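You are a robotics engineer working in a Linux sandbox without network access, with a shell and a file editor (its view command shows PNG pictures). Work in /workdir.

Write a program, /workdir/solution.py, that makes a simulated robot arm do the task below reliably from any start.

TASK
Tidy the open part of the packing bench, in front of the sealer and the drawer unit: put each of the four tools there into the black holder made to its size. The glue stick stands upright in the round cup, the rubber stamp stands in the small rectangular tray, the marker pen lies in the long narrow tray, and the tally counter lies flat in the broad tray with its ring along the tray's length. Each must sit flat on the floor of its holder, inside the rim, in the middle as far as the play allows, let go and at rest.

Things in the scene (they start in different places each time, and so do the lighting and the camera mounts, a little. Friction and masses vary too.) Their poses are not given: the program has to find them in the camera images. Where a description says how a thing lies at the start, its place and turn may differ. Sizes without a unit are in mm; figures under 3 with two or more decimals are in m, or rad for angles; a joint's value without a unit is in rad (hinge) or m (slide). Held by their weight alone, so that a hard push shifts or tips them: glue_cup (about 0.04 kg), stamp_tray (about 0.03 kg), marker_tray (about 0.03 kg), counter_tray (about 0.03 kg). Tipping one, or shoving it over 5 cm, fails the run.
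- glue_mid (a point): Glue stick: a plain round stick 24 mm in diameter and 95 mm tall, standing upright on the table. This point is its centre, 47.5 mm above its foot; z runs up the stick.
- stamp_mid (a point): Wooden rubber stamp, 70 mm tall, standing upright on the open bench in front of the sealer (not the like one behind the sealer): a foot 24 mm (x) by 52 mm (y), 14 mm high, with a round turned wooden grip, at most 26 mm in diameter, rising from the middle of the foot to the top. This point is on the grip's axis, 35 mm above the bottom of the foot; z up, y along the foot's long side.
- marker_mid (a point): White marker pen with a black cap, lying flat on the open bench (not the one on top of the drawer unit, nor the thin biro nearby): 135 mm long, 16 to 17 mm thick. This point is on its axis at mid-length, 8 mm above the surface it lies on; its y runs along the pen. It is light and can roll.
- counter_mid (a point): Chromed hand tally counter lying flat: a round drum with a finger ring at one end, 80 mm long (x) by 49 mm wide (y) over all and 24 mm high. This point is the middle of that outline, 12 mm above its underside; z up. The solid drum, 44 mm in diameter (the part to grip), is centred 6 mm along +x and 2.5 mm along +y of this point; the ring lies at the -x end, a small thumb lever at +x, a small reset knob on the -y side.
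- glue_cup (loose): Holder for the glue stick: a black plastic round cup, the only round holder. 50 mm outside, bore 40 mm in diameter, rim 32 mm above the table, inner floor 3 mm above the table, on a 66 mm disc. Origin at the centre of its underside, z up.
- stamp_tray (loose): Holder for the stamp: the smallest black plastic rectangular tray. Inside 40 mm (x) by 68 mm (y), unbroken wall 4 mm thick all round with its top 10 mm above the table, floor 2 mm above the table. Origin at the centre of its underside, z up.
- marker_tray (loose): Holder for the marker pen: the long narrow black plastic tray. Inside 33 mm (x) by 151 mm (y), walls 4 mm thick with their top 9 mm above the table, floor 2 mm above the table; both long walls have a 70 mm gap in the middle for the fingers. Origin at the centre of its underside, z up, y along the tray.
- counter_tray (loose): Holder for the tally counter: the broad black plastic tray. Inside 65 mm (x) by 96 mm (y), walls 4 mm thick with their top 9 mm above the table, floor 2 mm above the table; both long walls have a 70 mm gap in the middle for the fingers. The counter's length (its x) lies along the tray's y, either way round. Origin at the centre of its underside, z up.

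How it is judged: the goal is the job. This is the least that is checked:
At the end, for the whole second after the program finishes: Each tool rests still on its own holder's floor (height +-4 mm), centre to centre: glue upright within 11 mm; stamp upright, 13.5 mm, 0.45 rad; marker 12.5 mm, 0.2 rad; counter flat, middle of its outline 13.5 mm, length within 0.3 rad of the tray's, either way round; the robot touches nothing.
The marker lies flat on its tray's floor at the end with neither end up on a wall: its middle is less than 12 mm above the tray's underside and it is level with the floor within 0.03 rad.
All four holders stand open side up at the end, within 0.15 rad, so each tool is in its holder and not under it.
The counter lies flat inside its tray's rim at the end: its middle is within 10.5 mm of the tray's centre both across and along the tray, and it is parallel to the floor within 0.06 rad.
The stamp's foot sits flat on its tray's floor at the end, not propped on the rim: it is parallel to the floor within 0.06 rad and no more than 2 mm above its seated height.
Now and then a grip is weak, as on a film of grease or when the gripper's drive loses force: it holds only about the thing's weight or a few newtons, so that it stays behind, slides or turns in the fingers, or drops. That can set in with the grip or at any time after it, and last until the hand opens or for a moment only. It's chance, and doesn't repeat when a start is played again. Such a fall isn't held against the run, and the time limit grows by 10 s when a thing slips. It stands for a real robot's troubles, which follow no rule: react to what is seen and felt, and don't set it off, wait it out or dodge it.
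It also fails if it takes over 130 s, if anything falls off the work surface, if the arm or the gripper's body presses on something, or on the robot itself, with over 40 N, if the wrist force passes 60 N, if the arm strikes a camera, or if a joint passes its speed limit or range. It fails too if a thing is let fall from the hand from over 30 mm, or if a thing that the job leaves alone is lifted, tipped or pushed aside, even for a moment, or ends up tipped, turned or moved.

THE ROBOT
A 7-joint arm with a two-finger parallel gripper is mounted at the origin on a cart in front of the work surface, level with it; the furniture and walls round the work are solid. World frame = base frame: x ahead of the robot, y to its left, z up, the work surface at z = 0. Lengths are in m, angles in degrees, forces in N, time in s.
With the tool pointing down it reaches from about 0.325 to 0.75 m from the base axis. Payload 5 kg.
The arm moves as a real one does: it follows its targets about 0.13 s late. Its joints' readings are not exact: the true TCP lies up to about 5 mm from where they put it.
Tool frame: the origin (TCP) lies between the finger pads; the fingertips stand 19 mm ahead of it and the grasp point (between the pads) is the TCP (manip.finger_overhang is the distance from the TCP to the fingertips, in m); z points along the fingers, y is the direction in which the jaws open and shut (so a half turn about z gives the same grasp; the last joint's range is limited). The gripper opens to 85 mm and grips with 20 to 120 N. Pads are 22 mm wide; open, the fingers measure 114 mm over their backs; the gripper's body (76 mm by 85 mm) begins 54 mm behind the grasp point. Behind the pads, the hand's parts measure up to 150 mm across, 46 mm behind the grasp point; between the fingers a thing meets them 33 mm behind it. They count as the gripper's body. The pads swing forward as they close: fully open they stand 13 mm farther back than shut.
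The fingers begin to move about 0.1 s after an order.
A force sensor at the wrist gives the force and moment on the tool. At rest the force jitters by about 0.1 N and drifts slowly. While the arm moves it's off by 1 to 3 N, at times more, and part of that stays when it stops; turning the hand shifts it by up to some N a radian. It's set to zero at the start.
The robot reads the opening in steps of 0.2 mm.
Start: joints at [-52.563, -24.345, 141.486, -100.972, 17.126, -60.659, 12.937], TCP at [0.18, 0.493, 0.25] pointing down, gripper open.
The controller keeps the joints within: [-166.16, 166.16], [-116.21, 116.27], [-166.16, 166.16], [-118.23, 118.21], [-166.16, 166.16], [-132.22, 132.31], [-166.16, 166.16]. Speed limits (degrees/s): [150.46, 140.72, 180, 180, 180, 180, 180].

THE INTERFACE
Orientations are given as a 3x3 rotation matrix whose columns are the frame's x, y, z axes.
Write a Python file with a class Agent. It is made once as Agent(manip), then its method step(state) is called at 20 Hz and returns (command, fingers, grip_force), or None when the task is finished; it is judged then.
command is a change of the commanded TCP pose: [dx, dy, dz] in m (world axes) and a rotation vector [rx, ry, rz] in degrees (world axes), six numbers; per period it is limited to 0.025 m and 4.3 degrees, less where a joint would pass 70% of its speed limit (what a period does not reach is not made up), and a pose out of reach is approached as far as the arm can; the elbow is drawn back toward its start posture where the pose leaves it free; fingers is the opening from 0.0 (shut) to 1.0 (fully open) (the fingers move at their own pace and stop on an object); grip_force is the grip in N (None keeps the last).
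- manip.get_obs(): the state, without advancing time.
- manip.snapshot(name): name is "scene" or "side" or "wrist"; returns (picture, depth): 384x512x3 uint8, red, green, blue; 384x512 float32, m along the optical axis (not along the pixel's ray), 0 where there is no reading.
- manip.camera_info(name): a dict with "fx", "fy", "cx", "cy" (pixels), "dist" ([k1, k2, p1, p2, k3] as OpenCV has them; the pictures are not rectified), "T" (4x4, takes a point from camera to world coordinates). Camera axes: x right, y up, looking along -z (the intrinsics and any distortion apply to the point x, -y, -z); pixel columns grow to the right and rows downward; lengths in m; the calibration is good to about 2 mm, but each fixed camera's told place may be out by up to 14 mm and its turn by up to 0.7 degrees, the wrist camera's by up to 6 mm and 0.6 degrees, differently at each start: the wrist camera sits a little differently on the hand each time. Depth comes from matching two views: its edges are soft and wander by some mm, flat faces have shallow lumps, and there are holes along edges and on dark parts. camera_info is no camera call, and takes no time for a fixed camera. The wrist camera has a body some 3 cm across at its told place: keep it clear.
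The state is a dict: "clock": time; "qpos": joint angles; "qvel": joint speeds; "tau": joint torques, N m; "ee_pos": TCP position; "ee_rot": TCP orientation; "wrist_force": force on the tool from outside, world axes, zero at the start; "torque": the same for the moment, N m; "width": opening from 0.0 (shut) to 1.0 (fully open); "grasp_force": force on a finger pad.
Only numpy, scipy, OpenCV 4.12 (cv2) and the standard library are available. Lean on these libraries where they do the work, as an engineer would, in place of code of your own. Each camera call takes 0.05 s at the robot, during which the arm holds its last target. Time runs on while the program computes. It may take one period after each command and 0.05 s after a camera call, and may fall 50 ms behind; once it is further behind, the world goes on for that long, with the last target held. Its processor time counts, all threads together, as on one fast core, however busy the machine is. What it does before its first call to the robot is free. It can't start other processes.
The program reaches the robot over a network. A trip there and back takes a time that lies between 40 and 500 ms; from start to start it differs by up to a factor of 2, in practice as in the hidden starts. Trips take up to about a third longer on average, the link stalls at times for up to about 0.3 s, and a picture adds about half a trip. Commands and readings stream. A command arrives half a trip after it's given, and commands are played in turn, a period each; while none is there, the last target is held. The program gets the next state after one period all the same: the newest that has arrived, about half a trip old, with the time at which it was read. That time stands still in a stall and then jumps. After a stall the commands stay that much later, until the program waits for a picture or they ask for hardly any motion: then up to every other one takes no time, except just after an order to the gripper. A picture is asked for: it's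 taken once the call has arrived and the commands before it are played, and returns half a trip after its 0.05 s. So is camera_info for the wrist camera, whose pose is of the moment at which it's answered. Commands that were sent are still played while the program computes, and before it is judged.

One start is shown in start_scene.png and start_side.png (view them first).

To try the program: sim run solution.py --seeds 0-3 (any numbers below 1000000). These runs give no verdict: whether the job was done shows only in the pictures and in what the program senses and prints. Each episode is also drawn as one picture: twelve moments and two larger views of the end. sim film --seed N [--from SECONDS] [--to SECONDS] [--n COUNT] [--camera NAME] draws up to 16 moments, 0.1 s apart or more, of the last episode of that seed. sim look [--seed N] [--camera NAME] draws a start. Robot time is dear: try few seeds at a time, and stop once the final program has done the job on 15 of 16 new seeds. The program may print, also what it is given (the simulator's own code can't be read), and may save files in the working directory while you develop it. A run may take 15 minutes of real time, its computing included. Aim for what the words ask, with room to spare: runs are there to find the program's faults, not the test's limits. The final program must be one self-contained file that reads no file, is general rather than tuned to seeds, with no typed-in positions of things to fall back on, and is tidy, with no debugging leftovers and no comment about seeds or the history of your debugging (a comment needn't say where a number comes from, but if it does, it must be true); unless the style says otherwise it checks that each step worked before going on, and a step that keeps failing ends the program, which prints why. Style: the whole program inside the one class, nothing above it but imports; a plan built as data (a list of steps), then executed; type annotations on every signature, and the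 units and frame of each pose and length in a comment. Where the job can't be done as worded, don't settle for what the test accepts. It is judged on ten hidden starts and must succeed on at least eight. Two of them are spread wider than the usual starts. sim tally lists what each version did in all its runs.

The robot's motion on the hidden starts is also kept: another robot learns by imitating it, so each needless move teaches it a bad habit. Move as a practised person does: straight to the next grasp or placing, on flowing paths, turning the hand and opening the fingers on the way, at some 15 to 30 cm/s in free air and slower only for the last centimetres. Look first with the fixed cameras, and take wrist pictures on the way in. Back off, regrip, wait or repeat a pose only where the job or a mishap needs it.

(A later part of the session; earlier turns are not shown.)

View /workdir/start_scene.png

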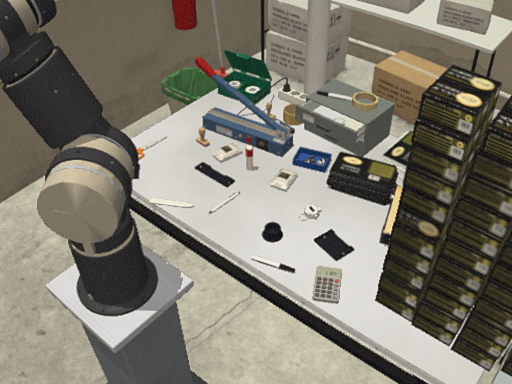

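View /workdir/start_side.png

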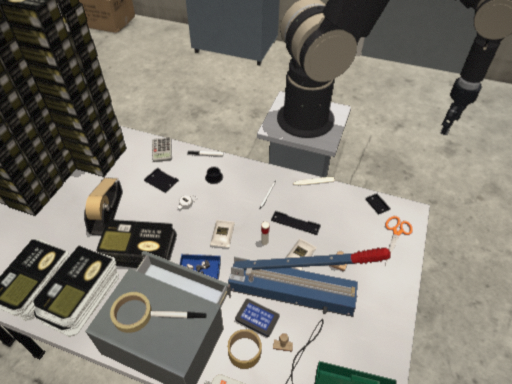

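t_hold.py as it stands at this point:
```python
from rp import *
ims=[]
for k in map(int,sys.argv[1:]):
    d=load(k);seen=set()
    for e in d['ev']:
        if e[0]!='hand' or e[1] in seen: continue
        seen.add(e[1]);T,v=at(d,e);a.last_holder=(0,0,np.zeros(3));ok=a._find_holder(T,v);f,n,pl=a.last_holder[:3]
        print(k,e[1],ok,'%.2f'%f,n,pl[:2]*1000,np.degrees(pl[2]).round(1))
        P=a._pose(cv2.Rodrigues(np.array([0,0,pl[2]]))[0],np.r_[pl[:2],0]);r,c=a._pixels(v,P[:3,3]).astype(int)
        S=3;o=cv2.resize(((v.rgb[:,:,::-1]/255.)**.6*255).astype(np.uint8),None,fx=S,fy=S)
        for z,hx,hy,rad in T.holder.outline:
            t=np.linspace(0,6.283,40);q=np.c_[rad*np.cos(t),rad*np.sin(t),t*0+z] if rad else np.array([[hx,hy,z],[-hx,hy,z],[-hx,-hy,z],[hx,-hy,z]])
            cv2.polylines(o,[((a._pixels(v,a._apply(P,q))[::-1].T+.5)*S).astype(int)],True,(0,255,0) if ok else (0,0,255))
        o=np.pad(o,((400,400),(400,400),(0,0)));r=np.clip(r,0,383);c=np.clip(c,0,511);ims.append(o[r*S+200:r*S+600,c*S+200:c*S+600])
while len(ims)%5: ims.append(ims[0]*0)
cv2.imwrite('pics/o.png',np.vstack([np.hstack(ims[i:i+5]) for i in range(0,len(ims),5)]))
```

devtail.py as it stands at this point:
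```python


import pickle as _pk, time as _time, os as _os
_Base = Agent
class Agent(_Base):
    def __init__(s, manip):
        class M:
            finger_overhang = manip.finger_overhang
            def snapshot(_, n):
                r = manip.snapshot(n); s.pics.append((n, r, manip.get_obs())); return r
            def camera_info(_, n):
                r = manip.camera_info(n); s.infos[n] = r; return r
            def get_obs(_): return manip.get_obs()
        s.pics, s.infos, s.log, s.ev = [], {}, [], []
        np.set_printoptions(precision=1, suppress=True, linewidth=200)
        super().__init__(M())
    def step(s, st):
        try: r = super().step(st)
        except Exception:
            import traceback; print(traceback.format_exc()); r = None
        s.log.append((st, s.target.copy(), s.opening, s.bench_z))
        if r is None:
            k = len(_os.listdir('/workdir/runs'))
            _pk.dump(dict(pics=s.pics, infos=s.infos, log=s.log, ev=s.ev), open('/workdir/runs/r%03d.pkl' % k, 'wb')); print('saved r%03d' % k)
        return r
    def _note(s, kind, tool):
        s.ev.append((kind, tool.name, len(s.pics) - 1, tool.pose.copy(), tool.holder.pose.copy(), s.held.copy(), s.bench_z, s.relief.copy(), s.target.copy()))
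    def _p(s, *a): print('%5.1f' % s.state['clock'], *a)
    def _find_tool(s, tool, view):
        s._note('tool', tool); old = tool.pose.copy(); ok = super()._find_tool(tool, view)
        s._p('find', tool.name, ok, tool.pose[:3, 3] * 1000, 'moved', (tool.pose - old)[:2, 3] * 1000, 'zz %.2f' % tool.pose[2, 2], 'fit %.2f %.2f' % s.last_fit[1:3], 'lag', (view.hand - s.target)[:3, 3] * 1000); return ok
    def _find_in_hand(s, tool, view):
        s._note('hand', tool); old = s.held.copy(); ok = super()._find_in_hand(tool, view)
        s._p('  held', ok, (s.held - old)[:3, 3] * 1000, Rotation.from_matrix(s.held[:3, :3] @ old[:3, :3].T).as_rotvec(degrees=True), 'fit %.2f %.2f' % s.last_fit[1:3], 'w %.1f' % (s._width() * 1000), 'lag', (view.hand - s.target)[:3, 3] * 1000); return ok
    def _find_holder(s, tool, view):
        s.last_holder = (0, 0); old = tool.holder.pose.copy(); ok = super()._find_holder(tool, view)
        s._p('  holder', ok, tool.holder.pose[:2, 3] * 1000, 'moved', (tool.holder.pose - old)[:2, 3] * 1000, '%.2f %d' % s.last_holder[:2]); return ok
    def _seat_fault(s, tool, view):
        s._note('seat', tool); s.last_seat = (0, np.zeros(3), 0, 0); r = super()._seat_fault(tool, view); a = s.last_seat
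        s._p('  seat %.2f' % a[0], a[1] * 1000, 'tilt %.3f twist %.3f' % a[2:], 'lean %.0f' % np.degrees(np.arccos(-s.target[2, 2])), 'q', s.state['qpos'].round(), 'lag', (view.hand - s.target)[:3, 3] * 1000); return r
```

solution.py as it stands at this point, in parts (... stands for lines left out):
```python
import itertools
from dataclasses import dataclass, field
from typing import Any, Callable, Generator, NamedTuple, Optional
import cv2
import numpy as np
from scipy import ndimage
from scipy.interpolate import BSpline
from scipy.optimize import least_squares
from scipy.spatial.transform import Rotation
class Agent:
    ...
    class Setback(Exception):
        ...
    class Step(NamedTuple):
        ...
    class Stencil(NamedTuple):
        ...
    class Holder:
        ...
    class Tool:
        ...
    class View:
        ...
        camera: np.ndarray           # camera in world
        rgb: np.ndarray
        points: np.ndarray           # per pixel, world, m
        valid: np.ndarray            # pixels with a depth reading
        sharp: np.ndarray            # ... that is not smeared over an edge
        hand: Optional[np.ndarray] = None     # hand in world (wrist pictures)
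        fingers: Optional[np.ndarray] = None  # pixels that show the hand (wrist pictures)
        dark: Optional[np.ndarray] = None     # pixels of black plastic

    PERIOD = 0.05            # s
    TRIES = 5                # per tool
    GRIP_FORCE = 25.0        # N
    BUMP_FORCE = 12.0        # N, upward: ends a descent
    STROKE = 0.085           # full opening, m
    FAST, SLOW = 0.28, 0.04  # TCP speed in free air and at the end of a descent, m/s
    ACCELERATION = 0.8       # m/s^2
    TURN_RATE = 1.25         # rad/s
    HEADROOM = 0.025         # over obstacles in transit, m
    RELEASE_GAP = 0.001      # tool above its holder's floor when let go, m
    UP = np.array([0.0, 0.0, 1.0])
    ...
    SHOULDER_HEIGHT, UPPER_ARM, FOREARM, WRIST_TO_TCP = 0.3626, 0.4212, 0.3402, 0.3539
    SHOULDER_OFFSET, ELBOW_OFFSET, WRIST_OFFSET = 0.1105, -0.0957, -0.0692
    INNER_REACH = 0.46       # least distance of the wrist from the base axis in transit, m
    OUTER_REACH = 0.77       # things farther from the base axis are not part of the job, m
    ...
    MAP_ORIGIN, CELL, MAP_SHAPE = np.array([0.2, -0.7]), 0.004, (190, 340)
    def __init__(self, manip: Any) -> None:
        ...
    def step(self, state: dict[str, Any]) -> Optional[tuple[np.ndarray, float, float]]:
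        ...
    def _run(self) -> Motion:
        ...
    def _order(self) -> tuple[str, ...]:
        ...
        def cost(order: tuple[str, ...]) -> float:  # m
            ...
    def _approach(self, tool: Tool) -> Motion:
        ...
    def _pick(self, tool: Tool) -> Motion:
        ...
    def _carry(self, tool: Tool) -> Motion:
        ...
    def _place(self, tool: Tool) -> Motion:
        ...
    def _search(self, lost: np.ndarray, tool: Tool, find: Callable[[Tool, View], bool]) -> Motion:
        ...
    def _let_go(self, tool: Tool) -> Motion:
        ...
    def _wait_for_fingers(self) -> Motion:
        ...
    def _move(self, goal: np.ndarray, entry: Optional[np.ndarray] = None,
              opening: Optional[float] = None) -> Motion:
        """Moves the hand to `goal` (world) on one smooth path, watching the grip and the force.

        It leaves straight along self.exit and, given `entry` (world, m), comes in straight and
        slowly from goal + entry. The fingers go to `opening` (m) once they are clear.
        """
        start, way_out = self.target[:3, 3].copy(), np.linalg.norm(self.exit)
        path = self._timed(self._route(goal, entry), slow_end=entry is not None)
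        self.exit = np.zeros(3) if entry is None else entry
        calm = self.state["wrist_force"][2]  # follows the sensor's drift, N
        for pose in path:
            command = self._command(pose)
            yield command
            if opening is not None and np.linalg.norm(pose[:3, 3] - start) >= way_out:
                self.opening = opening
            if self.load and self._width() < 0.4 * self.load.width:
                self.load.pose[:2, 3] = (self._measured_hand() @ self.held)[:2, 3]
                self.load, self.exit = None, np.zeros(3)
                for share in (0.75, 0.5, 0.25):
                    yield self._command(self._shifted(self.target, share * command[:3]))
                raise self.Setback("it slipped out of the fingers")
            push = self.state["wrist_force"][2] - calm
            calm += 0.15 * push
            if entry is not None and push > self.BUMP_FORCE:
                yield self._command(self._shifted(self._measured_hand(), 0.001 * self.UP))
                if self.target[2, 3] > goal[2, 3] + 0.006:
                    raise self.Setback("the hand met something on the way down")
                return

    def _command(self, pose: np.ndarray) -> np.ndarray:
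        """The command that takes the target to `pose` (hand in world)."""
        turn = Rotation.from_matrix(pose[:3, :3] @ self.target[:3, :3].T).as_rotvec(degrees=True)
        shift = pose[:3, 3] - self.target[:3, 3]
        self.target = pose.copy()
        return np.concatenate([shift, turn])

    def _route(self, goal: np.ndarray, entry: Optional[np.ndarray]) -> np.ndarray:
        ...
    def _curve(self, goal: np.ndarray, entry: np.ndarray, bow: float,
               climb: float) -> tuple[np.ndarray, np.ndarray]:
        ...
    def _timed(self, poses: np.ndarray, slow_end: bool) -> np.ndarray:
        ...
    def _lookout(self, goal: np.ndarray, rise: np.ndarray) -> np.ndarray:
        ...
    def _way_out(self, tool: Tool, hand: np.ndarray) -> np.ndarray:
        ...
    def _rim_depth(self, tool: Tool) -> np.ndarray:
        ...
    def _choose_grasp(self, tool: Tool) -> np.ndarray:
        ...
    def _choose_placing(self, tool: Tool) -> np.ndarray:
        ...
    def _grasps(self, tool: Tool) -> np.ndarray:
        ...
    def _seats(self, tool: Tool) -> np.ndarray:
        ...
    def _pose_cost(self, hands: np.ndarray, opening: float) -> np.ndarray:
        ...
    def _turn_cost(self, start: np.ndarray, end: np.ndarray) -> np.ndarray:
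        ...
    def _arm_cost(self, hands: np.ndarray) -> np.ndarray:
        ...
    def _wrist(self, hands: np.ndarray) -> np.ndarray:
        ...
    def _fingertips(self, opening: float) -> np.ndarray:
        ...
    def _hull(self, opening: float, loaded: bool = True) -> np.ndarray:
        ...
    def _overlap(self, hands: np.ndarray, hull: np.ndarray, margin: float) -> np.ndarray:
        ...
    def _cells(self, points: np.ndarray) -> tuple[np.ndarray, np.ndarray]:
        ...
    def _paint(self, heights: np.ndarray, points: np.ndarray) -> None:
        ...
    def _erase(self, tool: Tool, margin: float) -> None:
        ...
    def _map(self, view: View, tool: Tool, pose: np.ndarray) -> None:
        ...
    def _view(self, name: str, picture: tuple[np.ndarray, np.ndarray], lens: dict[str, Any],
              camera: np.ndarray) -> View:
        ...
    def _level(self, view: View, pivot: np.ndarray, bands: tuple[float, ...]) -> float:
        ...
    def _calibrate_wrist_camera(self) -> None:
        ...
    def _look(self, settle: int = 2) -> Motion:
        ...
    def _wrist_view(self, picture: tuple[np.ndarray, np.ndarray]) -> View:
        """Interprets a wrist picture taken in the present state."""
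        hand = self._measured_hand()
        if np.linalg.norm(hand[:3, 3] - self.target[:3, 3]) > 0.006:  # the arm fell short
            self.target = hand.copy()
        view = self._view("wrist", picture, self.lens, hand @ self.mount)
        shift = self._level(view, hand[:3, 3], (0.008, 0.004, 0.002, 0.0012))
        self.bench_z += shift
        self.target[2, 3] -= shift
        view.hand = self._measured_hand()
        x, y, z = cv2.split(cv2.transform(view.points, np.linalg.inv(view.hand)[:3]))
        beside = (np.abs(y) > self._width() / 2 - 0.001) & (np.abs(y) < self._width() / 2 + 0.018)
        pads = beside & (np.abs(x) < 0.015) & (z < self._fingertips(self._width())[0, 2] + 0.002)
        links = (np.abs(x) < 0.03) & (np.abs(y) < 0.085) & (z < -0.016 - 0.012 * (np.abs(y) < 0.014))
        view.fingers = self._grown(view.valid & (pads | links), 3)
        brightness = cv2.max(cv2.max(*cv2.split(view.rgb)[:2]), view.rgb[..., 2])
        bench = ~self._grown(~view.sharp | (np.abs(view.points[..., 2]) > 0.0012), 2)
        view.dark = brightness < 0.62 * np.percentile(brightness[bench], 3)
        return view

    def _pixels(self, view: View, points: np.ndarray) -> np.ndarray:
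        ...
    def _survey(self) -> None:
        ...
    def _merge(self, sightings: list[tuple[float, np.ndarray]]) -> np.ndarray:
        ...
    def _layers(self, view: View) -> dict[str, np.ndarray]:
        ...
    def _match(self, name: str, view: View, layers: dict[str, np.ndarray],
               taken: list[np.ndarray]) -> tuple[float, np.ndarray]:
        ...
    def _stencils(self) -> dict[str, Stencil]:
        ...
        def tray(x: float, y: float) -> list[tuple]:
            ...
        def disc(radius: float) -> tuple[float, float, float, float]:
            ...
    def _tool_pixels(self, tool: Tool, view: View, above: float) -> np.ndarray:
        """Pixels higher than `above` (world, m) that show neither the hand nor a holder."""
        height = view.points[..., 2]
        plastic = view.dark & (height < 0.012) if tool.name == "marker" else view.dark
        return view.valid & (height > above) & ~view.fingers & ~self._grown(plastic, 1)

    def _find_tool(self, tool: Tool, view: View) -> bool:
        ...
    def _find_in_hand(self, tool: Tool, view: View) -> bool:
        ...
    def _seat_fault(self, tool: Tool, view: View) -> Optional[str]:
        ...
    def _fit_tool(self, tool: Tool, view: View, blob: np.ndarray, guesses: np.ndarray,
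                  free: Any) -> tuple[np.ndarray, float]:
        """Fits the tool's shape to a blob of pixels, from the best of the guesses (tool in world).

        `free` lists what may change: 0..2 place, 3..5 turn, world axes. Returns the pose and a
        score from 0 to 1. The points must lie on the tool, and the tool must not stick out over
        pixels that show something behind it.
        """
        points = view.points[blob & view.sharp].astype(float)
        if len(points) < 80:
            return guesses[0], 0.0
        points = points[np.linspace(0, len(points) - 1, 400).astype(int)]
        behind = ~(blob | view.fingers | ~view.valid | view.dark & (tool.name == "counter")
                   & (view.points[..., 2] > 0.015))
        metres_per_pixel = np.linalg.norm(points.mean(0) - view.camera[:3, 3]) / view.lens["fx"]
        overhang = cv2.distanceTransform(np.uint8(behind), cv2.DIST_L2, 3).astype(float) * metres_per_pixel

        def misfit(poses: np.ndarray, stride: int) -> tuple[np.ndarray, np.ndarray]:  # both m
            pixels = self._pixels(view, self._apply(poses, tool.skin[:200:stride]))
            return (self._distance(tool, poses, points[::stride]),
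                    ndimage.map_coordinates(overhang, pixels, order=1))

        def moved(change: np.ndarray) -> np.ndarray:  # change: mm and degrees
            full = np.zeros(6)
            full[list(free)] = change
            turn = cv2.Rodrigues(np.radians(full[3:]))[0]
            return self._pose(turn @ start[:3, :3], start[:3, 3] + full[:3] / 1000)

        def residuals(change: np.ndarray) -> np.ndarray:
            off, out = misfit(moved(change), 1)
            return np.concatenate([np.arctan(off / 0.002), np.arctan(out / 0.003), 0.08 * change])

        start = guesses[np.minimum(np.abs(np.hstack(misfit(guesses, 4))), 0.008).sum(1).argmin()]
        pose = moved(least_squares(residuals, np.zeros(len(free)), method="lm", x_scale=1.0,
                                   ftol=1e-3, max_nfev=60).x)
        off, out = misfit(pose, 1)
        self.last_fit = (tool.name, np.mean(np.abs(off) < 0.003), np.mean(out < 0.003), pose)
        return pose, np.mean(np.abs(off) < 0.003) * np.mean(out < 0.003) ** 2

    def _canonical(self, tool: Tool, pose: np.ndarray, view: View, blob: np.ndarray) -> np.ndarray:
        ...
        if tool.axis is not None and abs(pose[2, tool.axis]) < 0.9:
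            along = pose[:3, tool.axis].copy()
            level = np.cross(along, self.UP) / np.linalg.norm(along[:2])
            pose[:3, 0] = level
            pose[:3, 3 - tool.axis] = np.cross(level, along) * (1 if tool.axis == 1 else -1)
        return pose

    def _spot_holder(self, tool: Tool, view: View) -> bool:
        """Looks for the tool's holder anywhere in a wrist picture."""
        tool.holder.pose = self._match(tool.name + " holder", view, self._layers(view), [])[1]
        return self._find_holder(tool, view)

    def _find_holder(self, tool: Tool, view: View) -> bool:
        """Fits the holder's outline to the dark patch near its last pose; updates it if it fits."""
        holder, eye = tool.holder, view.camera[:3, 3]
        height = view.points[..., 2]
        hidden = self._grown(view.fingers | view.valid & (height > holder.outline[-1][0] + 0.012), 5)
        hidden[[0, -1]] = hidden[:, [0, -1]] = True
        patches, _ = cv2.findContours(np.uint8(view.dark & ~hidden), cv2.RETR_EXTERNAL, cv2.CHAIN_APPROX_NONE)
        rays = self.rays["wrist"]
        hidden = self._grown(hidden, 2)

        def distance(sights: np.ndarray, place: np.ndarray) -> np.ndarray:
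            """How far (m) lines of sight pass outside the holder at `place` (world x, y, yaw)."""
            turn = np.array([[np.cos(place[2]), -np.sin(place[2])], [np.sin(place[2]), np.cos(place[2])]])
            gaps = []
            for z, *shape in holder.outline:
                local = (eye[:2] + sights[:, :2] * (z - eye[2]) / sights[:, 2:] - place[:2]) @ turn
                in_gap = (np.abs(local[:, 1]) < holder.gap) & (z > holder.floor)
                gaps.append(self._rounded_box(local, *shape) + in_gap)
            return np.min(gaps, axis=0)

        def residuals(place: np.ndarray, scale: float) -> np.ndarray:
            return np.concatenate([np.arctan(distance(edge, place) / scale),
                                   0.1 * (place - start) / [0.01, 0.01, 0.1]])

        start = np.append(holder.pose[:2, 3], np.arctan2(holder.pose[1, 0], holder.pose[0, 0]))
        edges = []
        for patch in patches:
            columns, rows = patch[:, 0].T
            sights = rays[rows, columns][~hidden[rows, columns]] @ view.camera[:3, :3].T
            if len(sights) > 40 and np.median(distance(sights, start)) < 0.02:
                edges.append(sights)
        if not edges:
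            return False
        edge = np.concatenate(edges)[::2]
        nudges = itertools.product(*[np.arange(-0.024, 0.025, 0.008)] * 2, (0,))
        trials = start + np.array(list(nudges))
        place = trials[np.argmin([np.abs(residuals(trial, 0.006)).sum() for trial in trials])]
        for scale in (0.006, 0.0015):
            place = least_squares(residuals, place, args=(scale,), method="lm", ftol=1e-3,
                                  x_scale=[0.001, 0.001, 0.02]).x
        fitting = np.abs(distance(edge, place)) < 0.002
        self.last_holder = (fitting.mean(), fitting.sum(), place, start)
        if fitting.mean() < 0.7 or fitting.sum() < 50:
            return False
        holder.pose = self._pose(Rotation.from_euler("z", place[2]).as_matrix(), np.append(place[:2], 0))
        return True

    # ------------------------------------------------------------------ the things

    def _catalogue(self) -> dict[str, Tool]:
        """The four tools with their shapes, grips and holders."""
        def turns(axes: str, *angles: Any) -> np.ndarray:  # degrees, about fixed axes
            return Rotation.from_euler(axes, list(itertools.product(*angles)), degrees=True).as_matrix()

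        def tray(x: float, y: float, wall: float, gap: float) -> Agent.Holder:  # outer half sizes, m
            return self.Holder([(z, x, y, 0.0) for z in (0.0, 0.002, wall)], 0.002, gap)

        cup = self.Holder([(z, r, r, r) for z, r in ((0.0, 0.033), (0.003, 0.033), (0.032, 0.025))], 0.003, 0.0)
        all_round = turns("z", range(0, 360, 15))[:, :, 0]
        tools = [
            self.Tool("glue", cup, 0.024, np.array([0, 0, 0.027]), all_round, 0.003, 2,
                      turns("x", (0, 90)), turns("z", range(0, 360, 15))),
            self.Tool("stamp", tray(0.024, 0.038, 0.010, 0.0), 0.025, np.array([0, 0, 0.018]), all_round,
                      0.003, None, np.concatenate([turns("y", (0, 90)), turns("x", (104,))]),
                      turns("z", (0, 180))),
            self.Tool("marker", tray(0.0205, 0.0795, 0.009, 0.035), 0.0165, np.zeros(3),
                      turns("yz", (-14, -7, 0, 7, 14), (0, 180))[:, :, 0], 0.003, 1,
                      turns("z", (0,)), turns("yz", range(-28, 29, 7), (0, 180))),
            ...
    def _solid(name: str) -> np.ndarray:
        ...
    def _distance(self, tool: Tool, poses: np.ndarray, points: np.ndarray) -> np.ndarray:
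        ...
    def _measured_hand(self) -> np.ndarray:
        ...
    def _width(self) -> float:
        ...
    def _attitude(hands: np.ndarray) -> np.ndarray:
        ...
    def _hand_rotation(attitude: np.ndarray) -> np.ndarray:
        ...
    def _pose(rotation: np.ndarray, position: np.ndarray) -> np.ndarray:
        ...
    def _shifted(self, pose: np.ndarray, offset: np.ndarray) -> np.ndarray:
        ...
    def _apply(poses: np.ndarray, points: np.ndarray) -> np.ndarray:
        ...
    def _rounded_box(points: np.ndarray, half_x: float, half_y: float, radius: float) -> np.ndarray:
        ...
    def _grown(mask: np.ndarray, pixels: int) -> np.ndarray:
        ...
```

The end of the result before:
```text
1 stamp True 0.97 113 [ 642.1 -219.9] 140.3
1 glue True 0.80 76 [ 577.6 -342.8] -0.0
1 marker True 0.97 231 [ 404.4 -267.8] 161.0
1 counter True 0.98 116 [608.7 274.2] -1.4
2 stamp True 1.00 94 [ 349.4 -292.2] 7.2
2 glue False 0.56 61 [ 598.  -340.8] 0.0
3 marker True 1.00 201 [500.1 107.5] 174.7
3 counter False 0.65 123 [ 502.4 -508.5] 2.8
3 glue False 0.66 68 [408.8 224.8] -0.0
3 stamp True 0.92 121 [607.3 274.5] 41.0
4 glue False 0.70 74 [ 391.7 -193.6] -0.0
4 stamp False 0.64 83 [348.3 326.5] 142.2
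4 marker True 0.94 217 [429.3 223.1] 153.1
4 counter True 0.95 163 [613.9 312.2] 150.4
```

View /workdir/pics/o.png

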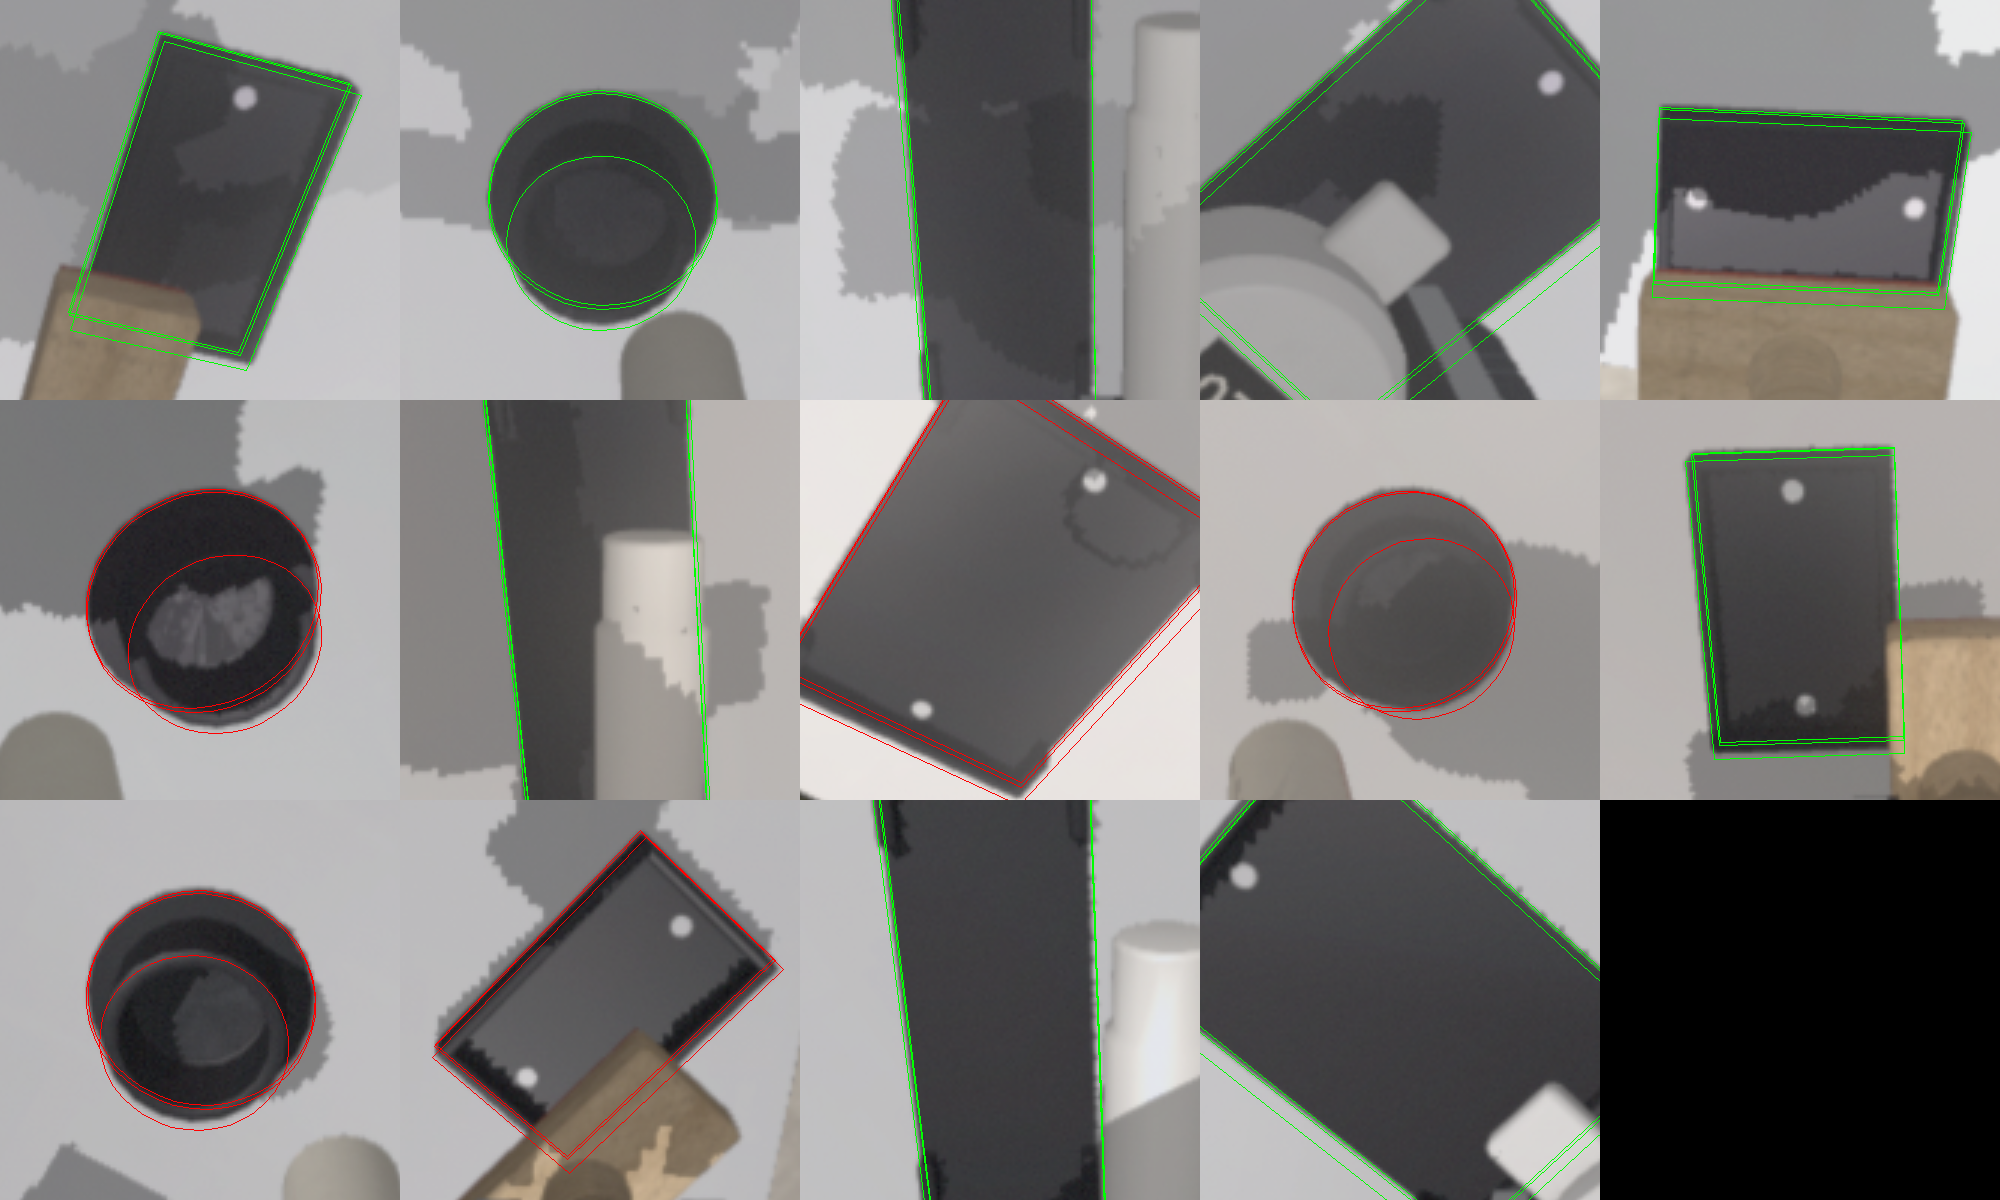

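```bash
cd /workdir; cat > p5.py <<'E'
s=open('solution.py').read()
def rep(x,y):
    global s
    assert s.count(x)>=1,x
    s=s.replace(x,y)
a=s.index("    def _spot_holder(");b=s.index("    # ------------------------------------------------------------------ the things")
s=s[:a]+'''    def _spot_holder(self, tool: Tool, view: View) -> bool:
        """Looks for the tool's holder anywhere in a wrist picture."""
        return self._find_holder(tool, view) or self._find_holder(
            tool, view, self._match(tool.name + " holder", view, self._layers(view), [])[1])

    def _find_holder(self, tool: Tool, view: View, guess: Optional[np.ndarray] = None) -> bool:
        """Measures the holder near its last pose, or near `guess` (world); updates it if found."""
        holder = tool.holder
        guess = holder.pose if guess is None else guess
        hidden = view.fingers | view.valid & (view.points[..., 2] > holder.outline[-1][0] + 0.012)
        hidden[[0, -1]] = hidden[:, [0, -1]] = True
        hidden = self._grown(hidden, 4)
        window = np.ones((5, 5), np.uint8)
        midway = cv2.erode(view.shade, window) / 2 + cv2.dilate(view.shade, window) / 2
        for level in (1.0, 0.8, 1.2):  # glare and shadows shift the best threshold
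            dark = view.shade < level
            dark |= self._grown(dark, 2) & (view.shade < midway)
            patches, _ = cv2.findContours(np.uint8(dark & ~hidden), cv2.RETR_EXTERNAL, cv2.CHAIN_APPROX_NONE)
            seen = ~self._grown(hidden, 2)
            edges = [self.rays["wrist"][rows, columns][seen[rows, columns]] @ view.camera[:3, :3].T
                     for columns, rows in (patch[:, 0].T for patch in patches)]
            pose = self._fit_holder(holder, view.camera[:3, 3], edges, guess)
            if pose is not None:
                holder.pose = pose
                return True
        return False

    def _fit_holder(self, holder: Holder, eye: np.ndarray, edges: list[np.ndarray],
                    guess: np.ndarray) -> Optional[np.ndarray]:
        """The holder's pose (world) whose outline grazes the lines of sight from `eye` (world, m).

        `edges` holds their directions (world) for each dark patch. Returns None unless the
        outline fits and enough of it shows to fix its place both ways.
        """
        def distance(sights: np.ndarray, place: np.ndarray) -> np.ndarray:
            """How far (m) the lines pass outside the holder at `place` (world x, y, yaw)."""
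            cos, sin = np.cos(place[2]), np.sin(place[2])
            gaps = []
            for z, *shape in holder.outline:
                crossing = eye[:2] + sights[:, :2] * (z - eye[2]) / sights[:, 2:]
                local = (crossing - place[:2]) @ [[cos, -sin], [sin, cos]]
                no_wall = (np.abs(local[:, 1]) < holder.gap) & (z > holder.floor)
                gaps.append(self._rounded_box(local, *shape) + no_wall)
            return np.min(gaps, axis=0) + 0.0004  # an edge pixel's centre lies just inside

        def residuals(place: np.ndarray, scale: float) -> np.ndarray:
            return np.concatenate([np.arctan(distance(edge, place) / scale),
                                   (place - start) * [10, 10, 1]])

        start = np.append(guess[:2, 3], np.arctan2(guess[1, 0], guess[0, 0]))
        edges = [edge for edge in edges if len(edge) > 40 and np.median(distance(edge, start)) < 0.02]
        if not edges:
            return None
        edge = np.concatenate(edges)[::2]
        trials = start + list(itertools.product(*[np.arange(-0.024, 0.025, 0.008)] * 2, (0,)))
        place = trials[np.argmin([np.abs(residuals(trial, 0.006)).sum() for trial in trials])]
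        for scale in (0.006, 0.002):
            fit = least_squares(residuals, place, args=(scale,), method="lm", ftol=1e-3,
                                x_scale=[0.001, 0.001, 0.02])
            place = fit.x
        fitting = np.mean(np.abs(distance(edge, place)) < 0.002)
        support = np.linalg.svd(fit.jac[:-3, :2] * scale, compute_uv=False).min() ** 2  # edge points
        self.last_holder = (fitting, support, place, start)
        if fitting < 0.7 or support < 8:
            return None
        return self._pose(Rotation.from_euler("z", place[2]).as_matrix(), np.append(place[:2], 0))

'''+s[b:]
rep('''        view.dark = brightness < 0.62 * np.percentile(brightness[bench], 3)
''','''        shadow, light = np.percentile(brightness[bench], (2, 95))
        view.shade = np.float32(brightness / min(0.72 * shadow, 0.46 * light))
''')
rep("        dark: Optional[np.ndarray] = None     # pixels of black plastic","        shade: Optional[np.ndarray] = None    # brightness, below 1 on black plastic (wrist pictures)")
rep('''        plastic = view.dark & (height < 0.012) if tool.name == "marker" else view.dark
''','''        grey = view.rgb[..., 0] < 1.25 * view.rgb[..., 2] + 3
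        plastic = (view.shade < 1) & grey & (height < (0.012 if tool.name == "marker" else 0.036))
        if tool.name == "counter":
            plastic &= np.abs(height - 0.025) > 0.003  # its display is black too
''')
rep('''        behind = ~(blob | view.fingers | ~view.valid | view.dark & (tool.name == "counter")
                   & (view.points[..., 2] > 0.015))
''','''        behind = view.valid & ~blob & ~view.fingers
''')
rep('''        for pose in path:
            command = self._command(pose)
            yield command
''','''        for count, pose in enumerate(path):
            command = self._command(pose)
            if count == 2 and np.abs(self.state["qvel"]).max() < 3:  # the arm has yet to move off
                drift = self._change(self._measured_hand(), start)  # what the controller left out
            yield command + (drift / 5 if 2 <= count < 7 else 0)
''')
rep("start, way_out = self.target[:3, 3].copy(), np.linalg.norm(self.exit)","start, way_out, drift = self.target.copy(), np.linalg.norm(self.exit), np.zeros(6)")
rep("np.linalg.norm(pose[:3, 3] - start) >= way_out","np.linalg.norm((pose - start)[:3, 3]) >= way_out")
rep('''        turn = Rotation.from_matrix(pose[:3, :3] @ self.target[:3, :3].T).as_rotvec(degrees=True)
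        shift = pose[:3, 3] - self.target[:3, 3]
        self.target = pose.copy()
        return np.concatenate([shift, turn])
''','''        command, self.target = self._change(self.target, pose), pose.copy()
        return command

    @staticmethod
    def _change(start: np.ndarray, end: np.ndarray) -> np.ndarray:
        """The shift (m) and turn (degrees) from one pose (world) to another, world axes."""
        turn = Rotation.from_matrix(end[:3, :3] @ start[:3, :3].T).as_rotvec(degrees=True)
        return np.concatenate([end[:3, 3] - start[:3, 3], turn])
''')
open('solution.py','w').write(s)
s=open('devtail.py').read()
rep("def _find_holder(s, tool, view):","def _find_holder(s, tool, view, guess=None):");rep("super()._find_holder(tool, view)","super()._find_holder(tool, view, guess)")
rep("'/workdir/runs/r%03d.pkl' % k, 'wb'))","'/workdir/runs/r%03d.pkl' % k, 'wb'))")
open('devtail.py','w').write(s)
E
python3 p5.py; python3 t_hold.py 0 1 2 3 4; python3 - <<'E'
import pickle,numpy as np
np.set_printoptions(precision=0,suppress=True,linewidth=200)
for k in (1,3,4):
    L=pickle.load(open('/workdir/runs/r%03d.pkl'%k,'rb'))['log'];last=-9
    for l in L:
        s=l[0];r=np.abs(s['qvel'])/[150,140,180,180,180,180,180]
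        if r.max()>.55 and s['clock']>last+.3: last=s['clock'];print(k,'%.1f'%last,s['qvel'],s['qpos'],s['ee_pos']*1000)
E
python3 show.py 1 3.5 6.2
```

View /workdir/pics/p.png

```text
0 counter True 0.99 49.507380493829935 [462.3  77.2] 39.1
0 glue True 1.00 43.30145920653045 [ 578.9 -308.8] 0.0
0 marker True 1.00 14.517795089249416 [638.9  24.3] 154.0
0 stamp True 1.00 33.472505806000854 [405.  207.5] 18.8
1 stamp True 1.00 36.45860304790778 [ 643.  -219.6] 141.5
1 glue True 1.00 33.0662870292764 [ 577.5 -342.1] 0.0
1 marker True 1.00 43.0251553392297 [ 404.4 -267.2] 160.4
1 counter True 0.99 39.481876561223324 [608.2 275.1] -1.8
2 stamp True 1.00 44.936783746153075 [ 350.2 -292.2] 6.8
2 glue True 1.00 37.669602135490244 [ 598.2 -339.4] 0.0
3 marker True 1.00 34.79863969365161 [499.8 108.3] 174.1
3 counter True 0.99 74.75585577140349 [ 501.5 -507. ] 2.8
3 glue True 1.00 41.46106527891779 [408.  223.3] 0.0
3 stamp True 1.00 51.357673197703264 [608.2 274.2] 40.7
4 glue True 0.99 36.2980408851238 [ 393.  -192.9] 0.0
4 stamp True 1.00 37.68365254132988 [348.8 325.5] 141.5
4 marker True 1.00 48.78406510636454 [429.2 224. ] 152.5
4 counter True 0.99 50.590537736382245 [614.9 313.2] 151.1
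1 13.6 [  46.  -55.  -94.   -5.  105.  -26. -106.] [-117.  -33.  125. -118.   28.  -50.  -79.] [ 441. -101.  188.]
1 18.1 [  18.  -46.  -83.   -6.   87.  -10. -112.] [-111.  -33.  127. -118.   26.  -48.  -86.] [462. -50. 187.]
3 15.6 [  -1.  -27.  -29.    9.   28.   37. -103.] [-165.  -33.  157. -118.  -15.  -17. -106.] [ 512. -385.  153.]
3 16.0 [  -0.  -20.  -24.   26.   89.   -7. -104.] [-166.  -40.  149. -111.    8.  -13. -142.] [ 523. -442.  151.]
4 13.1 [ 84.  32. -52. -44. -10.  11.   3.] [-106.  -23.  120. -111.   23.  -59.    4.] [472.  -5. 252.]
4 14.9 [ 84.  46. -46. -53. -23.  15.  17.] [ -92.  -21.  128. -109.   19.  -59.    9.] [461. 150. 252.]
4 20.0 [-99. -32.  69.  38.  15.  -8. -13.] [ -79.  -16.  122. -115.   17.  -57.   11.] [425. 180. 252.]
4 21.8 [-85. -22.  61.  29.   9.  -6.  -8.] [ -96.  -15.  119. -116.   17.  -57.   11.] [455.  30. 253.]
4 23.6 [-83. -21.  59.  26.   7.  -5.  -7.] [-115.  -15.  118. -116.   16.  -57.   11.] [ 437. -126.  254.]
4 25.4 [-78.   3. 103.  -2. -21.  -6. -31.] [-141.   -4.  144. -118.   -0.  -59.   -8.] [ 390. -243.  259.]
4 25.7 [ -22.  -23.   -4.   21.    2.    2. -101.] [-156.   -6.  152. -116.   -2.  -59.  -33.] [ 359. -306.  261.]
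4 26.1 [ -13.  -46.  -37.   41.   32.    0. -122.] [-164.  -19.  148. -105.    2.  -59.  -70.] [ 376. -376.  262.]
4 34.4 [ 87.  41. -53. -50. -17.  13.   9.] [ -89.  -22.  124. -110.   20.  -59.    7.] [461. 150. 256.]
4 39.6 [-90. -27.  69.  27.   9.  -4.  -7.] [ -73.  -15.  117. -116.   15.  -57.   13.] [420. 183. 256.]
4 41.5 [-90. -20.  68.  29.   6.  -6.  -4.] [ -94.  -16.  117. -116.   16.  -57.   12.] [458.  28. 257.]
4 43.2 [-83. -18.  63.  24.   3.  -3.  -2.] [-112.  -15.  115. -116.   16.  -57.   12.] [ 438. -125.  258.]
4 45.0 [-62.  40. 100. -12. -35.  -7. -27.] [-139.   -6.  140. -117.    1.  -59.   -4.] [ 392. -242.  258.]
4 45.4 [ -32.  -39.   -2.   28.    9.    2. -111.] [-156.   -8.  150. -115.   -2.  -60.  -29.] [ 356. -313.  261.]
4 45.8 [  -1.  -46.  -51.   42.   57.   -9. -102.] [-165.  -28.  140.  -99.   10.  -61.  -77.] [ 379. -406.  257.]
4 61.0 [  16.  -17.  -80.   -1.   70.  -20. -105.] [ -82.  -33.  146. -118.   31.  -37.  -57.] [360. 305. 120.]
4 74.4 [  52.  -38.  -96.  -12.  108.  -47. -103.] [-111.  -39.  137. -118.   45.  -41.  -17.] [454.  75. 116.]
3.55 [335.9 263.3  58.4] [335.6 262.1  53. ] w 47.0/0 g 0.0 [0.3 1.2 0.6] [ -88.  -42.  155. -116.   30.  -38.  -17.]
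3.60 [335.7 264.   57. ] [335.6 262.1  53. ] w 47.0/0 g 0.0 [0.9 1.8 0.7] [ -89.  -42.  155. -116.   30.  -38.  -17.]
3.65 [335.5 264.1  55.8] [335.6 262.1  53. ] w 47.0/0 g 0.0 [ 0.4  1.8 -0.2] [ -89.  -42.  155. -116.   30.  -38.  -17.]
3.70 [335.5 263.8  54.9] [335.6 262.1  53. ] w 47.0/0 g 0.0 [0.2 1.4 0.6] [ -89.  -43.  156. -116.   30.  -38.  -17.]
3.75 [335.5 263.3  54.2] [335.6 262.1  53. ] w 44.5/0 g 0.0 [0.3 1.3 0.7] [ -89.  -43.  156. -116.   30.  -38.  -17.]
3.80 [335.6 262.9  53.8] [335.6 262.1  53. ] w 37.4/0 g 0.0 [0.1 1.2 0.5] [ -89.  -43.  156. -116.   30.  -38.  -17.]
3.85 [335.6 262.7  53.6] [335.6 262.1  53. ] w 30.2/0 g 0.0 [0.1 1.4 0.8] [ -89.  -43.  156. -116.   30.  -38.  -17.]
3.90 [335.7 262.6  53.5] [335.6 262.1  53. ] w 23.5/0 g 24.6 [1.2 1.4 4.9] [ -89.  -43.  156. -116.   30.  -38.  -17.]
3.95 [335.7 262.6  53.5] [335.6 262.1  53.5] w 23.1/0 g 24.2 [1.2 1.3 6.7] [ -89.  -43.  156. -116.   30.  -38.  -17.]
3.97 [335.7 262.6  53.5] [335.6 262.1  54.8] w 23.1/0 g 24.2 [1.3 1.2 6.8] [ -89.  -43.  156. -116.   30.  -38.  -17.]
3.97 [335.7 262.6  53.5] [335.6 262.1  57.8] w 23.1/0 g 24.2 [1.3 1.2 6.8] [ -89.  -43.  156. -116.   30.  -38.  -17.]
3.97 [335.7 262.6  53.5] [335.6 262.1  62.7] w 23.1/0 g 24.2 [1.3 1.2 6.8] [ -89.  -43.  156. -116.   30.  -38.  -17.]
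3.97 [335.7 262.6  53.5] [335.6 262.1  69.7] w 23.1/0 g 24.2 [1.3 1.2 6.8] [ -89.  -43.  156. -116.   30.  -38.  -17.]
4.20 [335.5 262.6  53.4] [335.6 262.1  78.7] w 24.3/0 g 4.7 [0.  1.1 0.8] [ -89.  -43.  156. -116.   30.  -38.  -17.]
4.25 [335.5 262.6  53.4] [335.6 261.9  89.6] w 24.3/0 g 4.3 [0.1 1.1 0.7] [ -89.  -43.  156. -116.   30.  -38.  -17.]
4.30 [335.6 262.5  53.4] [336.8 259.3 101.4] w 24.3/0 g 4.2 [0.  1.1 0.4] [ -89.  -43.  156. -116.   30.  -38.  -17.]
4.35 [335.6 262.5  53.4] [339.7 253.1 111.8] w 24.3/0 g 4.2 [0.  1.2 0.2] [ -89.  -43.  156. -116.   30.  -38.  -17.]
4.39 [335.5 262.2  53.7] [344.2 243.1 119.6] w 24.3/0 g 4.2 [ 0.2  1.6 -0.3] [ -89.  -43.  156. -116.   30.  -38.  -17.]
4.45 [335.3 260.9  55.4] [349.5 231.4 124.9] w 24.3/0 g 4.1 [-0.   1.1 -0.5] [ -89.  -43.  155. -116.   30.  -38.  -17.]
4.50 [335.5 259.6  58.8] [355.1 219.2 128.8] w 24.3/0 g 4.0 [ 0.4  1.2 -1. ] [ -88.  -42.  155. -116.   30.  -39.  -17.]
4.55 [335.9 258.7  64.2] [360.8 206.8 131.8] w 24.3/0 g 3.9 [ 0.2  1.9 -1.8] [ -88.  -42.  154. -117.   30.  -39.  -16.]
4.60 [336.2 258.4  71.9] [366.7 194.3 134.2] w 24.3/0 g 3.7 [ 0.1  1.2 -1.4] [ -87.  -41.  153. -117.   29.  -40.  -16.]
4.65 [336.4 258.4  81.5] [372.7 181.8 136.1] w 22.5/0 g 1.4 [ 1.4  1.4 -0. ] [ -87.  -40.  152. -117.   29.  -42.  -16.]
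4.70 [337.  257.9  92.4] [378.9 169.4 137.7] w 16.2/0 g 0.0 [0.3 1.7 0.5] [ -86.  -38.  151. -117.   28.  -43.  -16.]
4.75 [338.5 255.9 103.6] [383.5 160.  138.9] w 8.1/0 g 0.0 [0.8 1.1 1.6] [ -85.  -37.  150. -117.   27.  -44.  -16.]
4.80 [340.9 251.6 113.8] [386.5 153.8 139.7] w 0.8/0 g 0.0 [0.1 1.6 2.5] [ -85.  -35.  148. -117.   27.  -45.  -17.]
4.85 [344.1 244.8 122.5] [388.1 150.6 140.1] w 0.0/0 g 0.0 [0.9 2.7 2.9] [ -84.  -35.  146. -118.   28.  -46.  -20.]
4.90 [348.4 235.7 129.4] [387.9 150.9 140.2] w 0.0/0 g 0.0 [0.4 2.3 1.1] [ -84.  -35.  142. -118.   30.  -47.  -24.]
4.95 [355.  224.  134.5] [387.2 152.1 140.4] w 0.0/47 g 0.0 [-1.2  2.1  1.4] [ -84.  -36.  139. -118.   32.  -48.  -28.]
5.00 [362.6 210.3 137.6] [385.6 154.6 140.9] w 0.0/47 g 0.0 [0.6 2.  1.6] [ -84.  -37.  135. -118.   34.  -49.  -33.]
5.04 [368.4 198.3 138.7] [383.  158.7 141.7] w 0.0/47 g 0.0 [1.  1.4 0.6] [ -84.  -39.  133. -118.   36.  -49.  -36.]
5.10 [375.5 181.7 138.7] [379.4 164.6 142.9] w 0.0/47 g 0.0 [ 1.1  2.3 -0.3] [ -85.  -41.  131. -118.   37.  -50.  -40.]
5.15 [380.5 168.7 138.4] [375.  172.3 144.3] w 0.0/47 g 0.0 [0.6 2.4 0.3] [ -86.  -42.  130. -118.   38.  -50.  -42.]
5.20 [384.5 158.2 138.4] [369.8 181.8 146.2] w 0.0/47 g 0.0 [ 0.7 -0.2 -0.6] [ -87.  -42.  129. -118.   38.  -50.  -44.]
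5.25 [387.1 151.4 138.7] [364.2 193.  148.3] w 0.0/47 g 0.0 [ 1.5 -0.3 -0.1] [ -88.  -43.  129. -118.   38.  -50.  -45.]
5.30 [388.2 148.6 139.4] [358.6 205.2 150.5] w 0.0/47 g 0.0 [0.8 0.2 0.7] [ -88.  -42.  129. -118.   38.  -50.  -45.]
5.35 [387.9 149.5 140.2] [353.7 217.4 152.7] w 3.5/47 g 0.0 [-0.   0.2  0. ] [ -88.  -42.  129. -118.   38.  -51.  -45.]
5.40 [386.6 152.4 141.2] [349.6 228.6 154.7] w 10.8/47 g 0.0 [0.3 0.7 0.4] [ -88.  -42.  129. -118.   39.  -51.  -45.]
5.45 [384.3 156.8 142.5] [346.4 238.2 156.3] w 18.3/47 g 0.0 [ 0.2  0.1 -0.3] [ -88.  -42.  128. -118.   39.  -51.  -45.]
5.50 [381.2 162.2 143.7] [344.1 245.9 157.6] w 25.6/47 g 0.0 [0.8 0.4 0.4] [ -87.  -42.  128. -118.   39.  -51.  -45.]
5.55 [377.1 168.8 145. ] [342.3 251.8 158.6] w 33.1/47 g 0.0 [0.6 0.6 0.1] [ -85.  -42.  128. -118.   39.  -52.  -44.]
5.60 [372.3 177.1 146.4] [341.2 255.7 159.3] w 40.6/47 g 0.0 [1.1 0.9 0.6] [ -84.  -42.  127. -118.   40.  -52.  -43.]
5.65 [367.  187.3 148.2] [340.6 257.9 159.7] w 46.6/47 g 0.0 [0.7 1.1 0.6] [ -83.  -42.  127. -118.   40.  -53.  -42.]
5.70 [361.4 199.  150.2] [340.4 258.7 159.8] w 47.0/47 g 0.0 [ 1.1 -0.1  2.1] [ -81.  -42.  126. -117.   40.  -54.  -41.]
5.75 [356.  211.5 152.4] [340.3 259.  159.9] w 47.0/47 g 0.0 [1.1 1.2 1.5] [ -79.  -42.  126. -117.   40.  -54.  -40.]
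5.80 [351.  223.8 154.5] [340.3 259.  159.9] w 47.0/47 g 0.0 [0.7 1.4 2.2] [ -78.  -43.  125. -116.   41.  -55.  -38.]
5.85 [346.7 235.  156.3] [340.3 259.  159.9] w 47.0/47 g 0.0 [-1.2  1.2  0.3] [ -77.  -43.  125. -115.   41.  -56.  -37.]
5.90 [343.3 244.3 157.6] [340.3 259.  159.3] w 47.0/47 g 0.0 [-0.9  1.3  0.8] [ -76.  -43.  125. -114.   41.  -57.  -36.]
```

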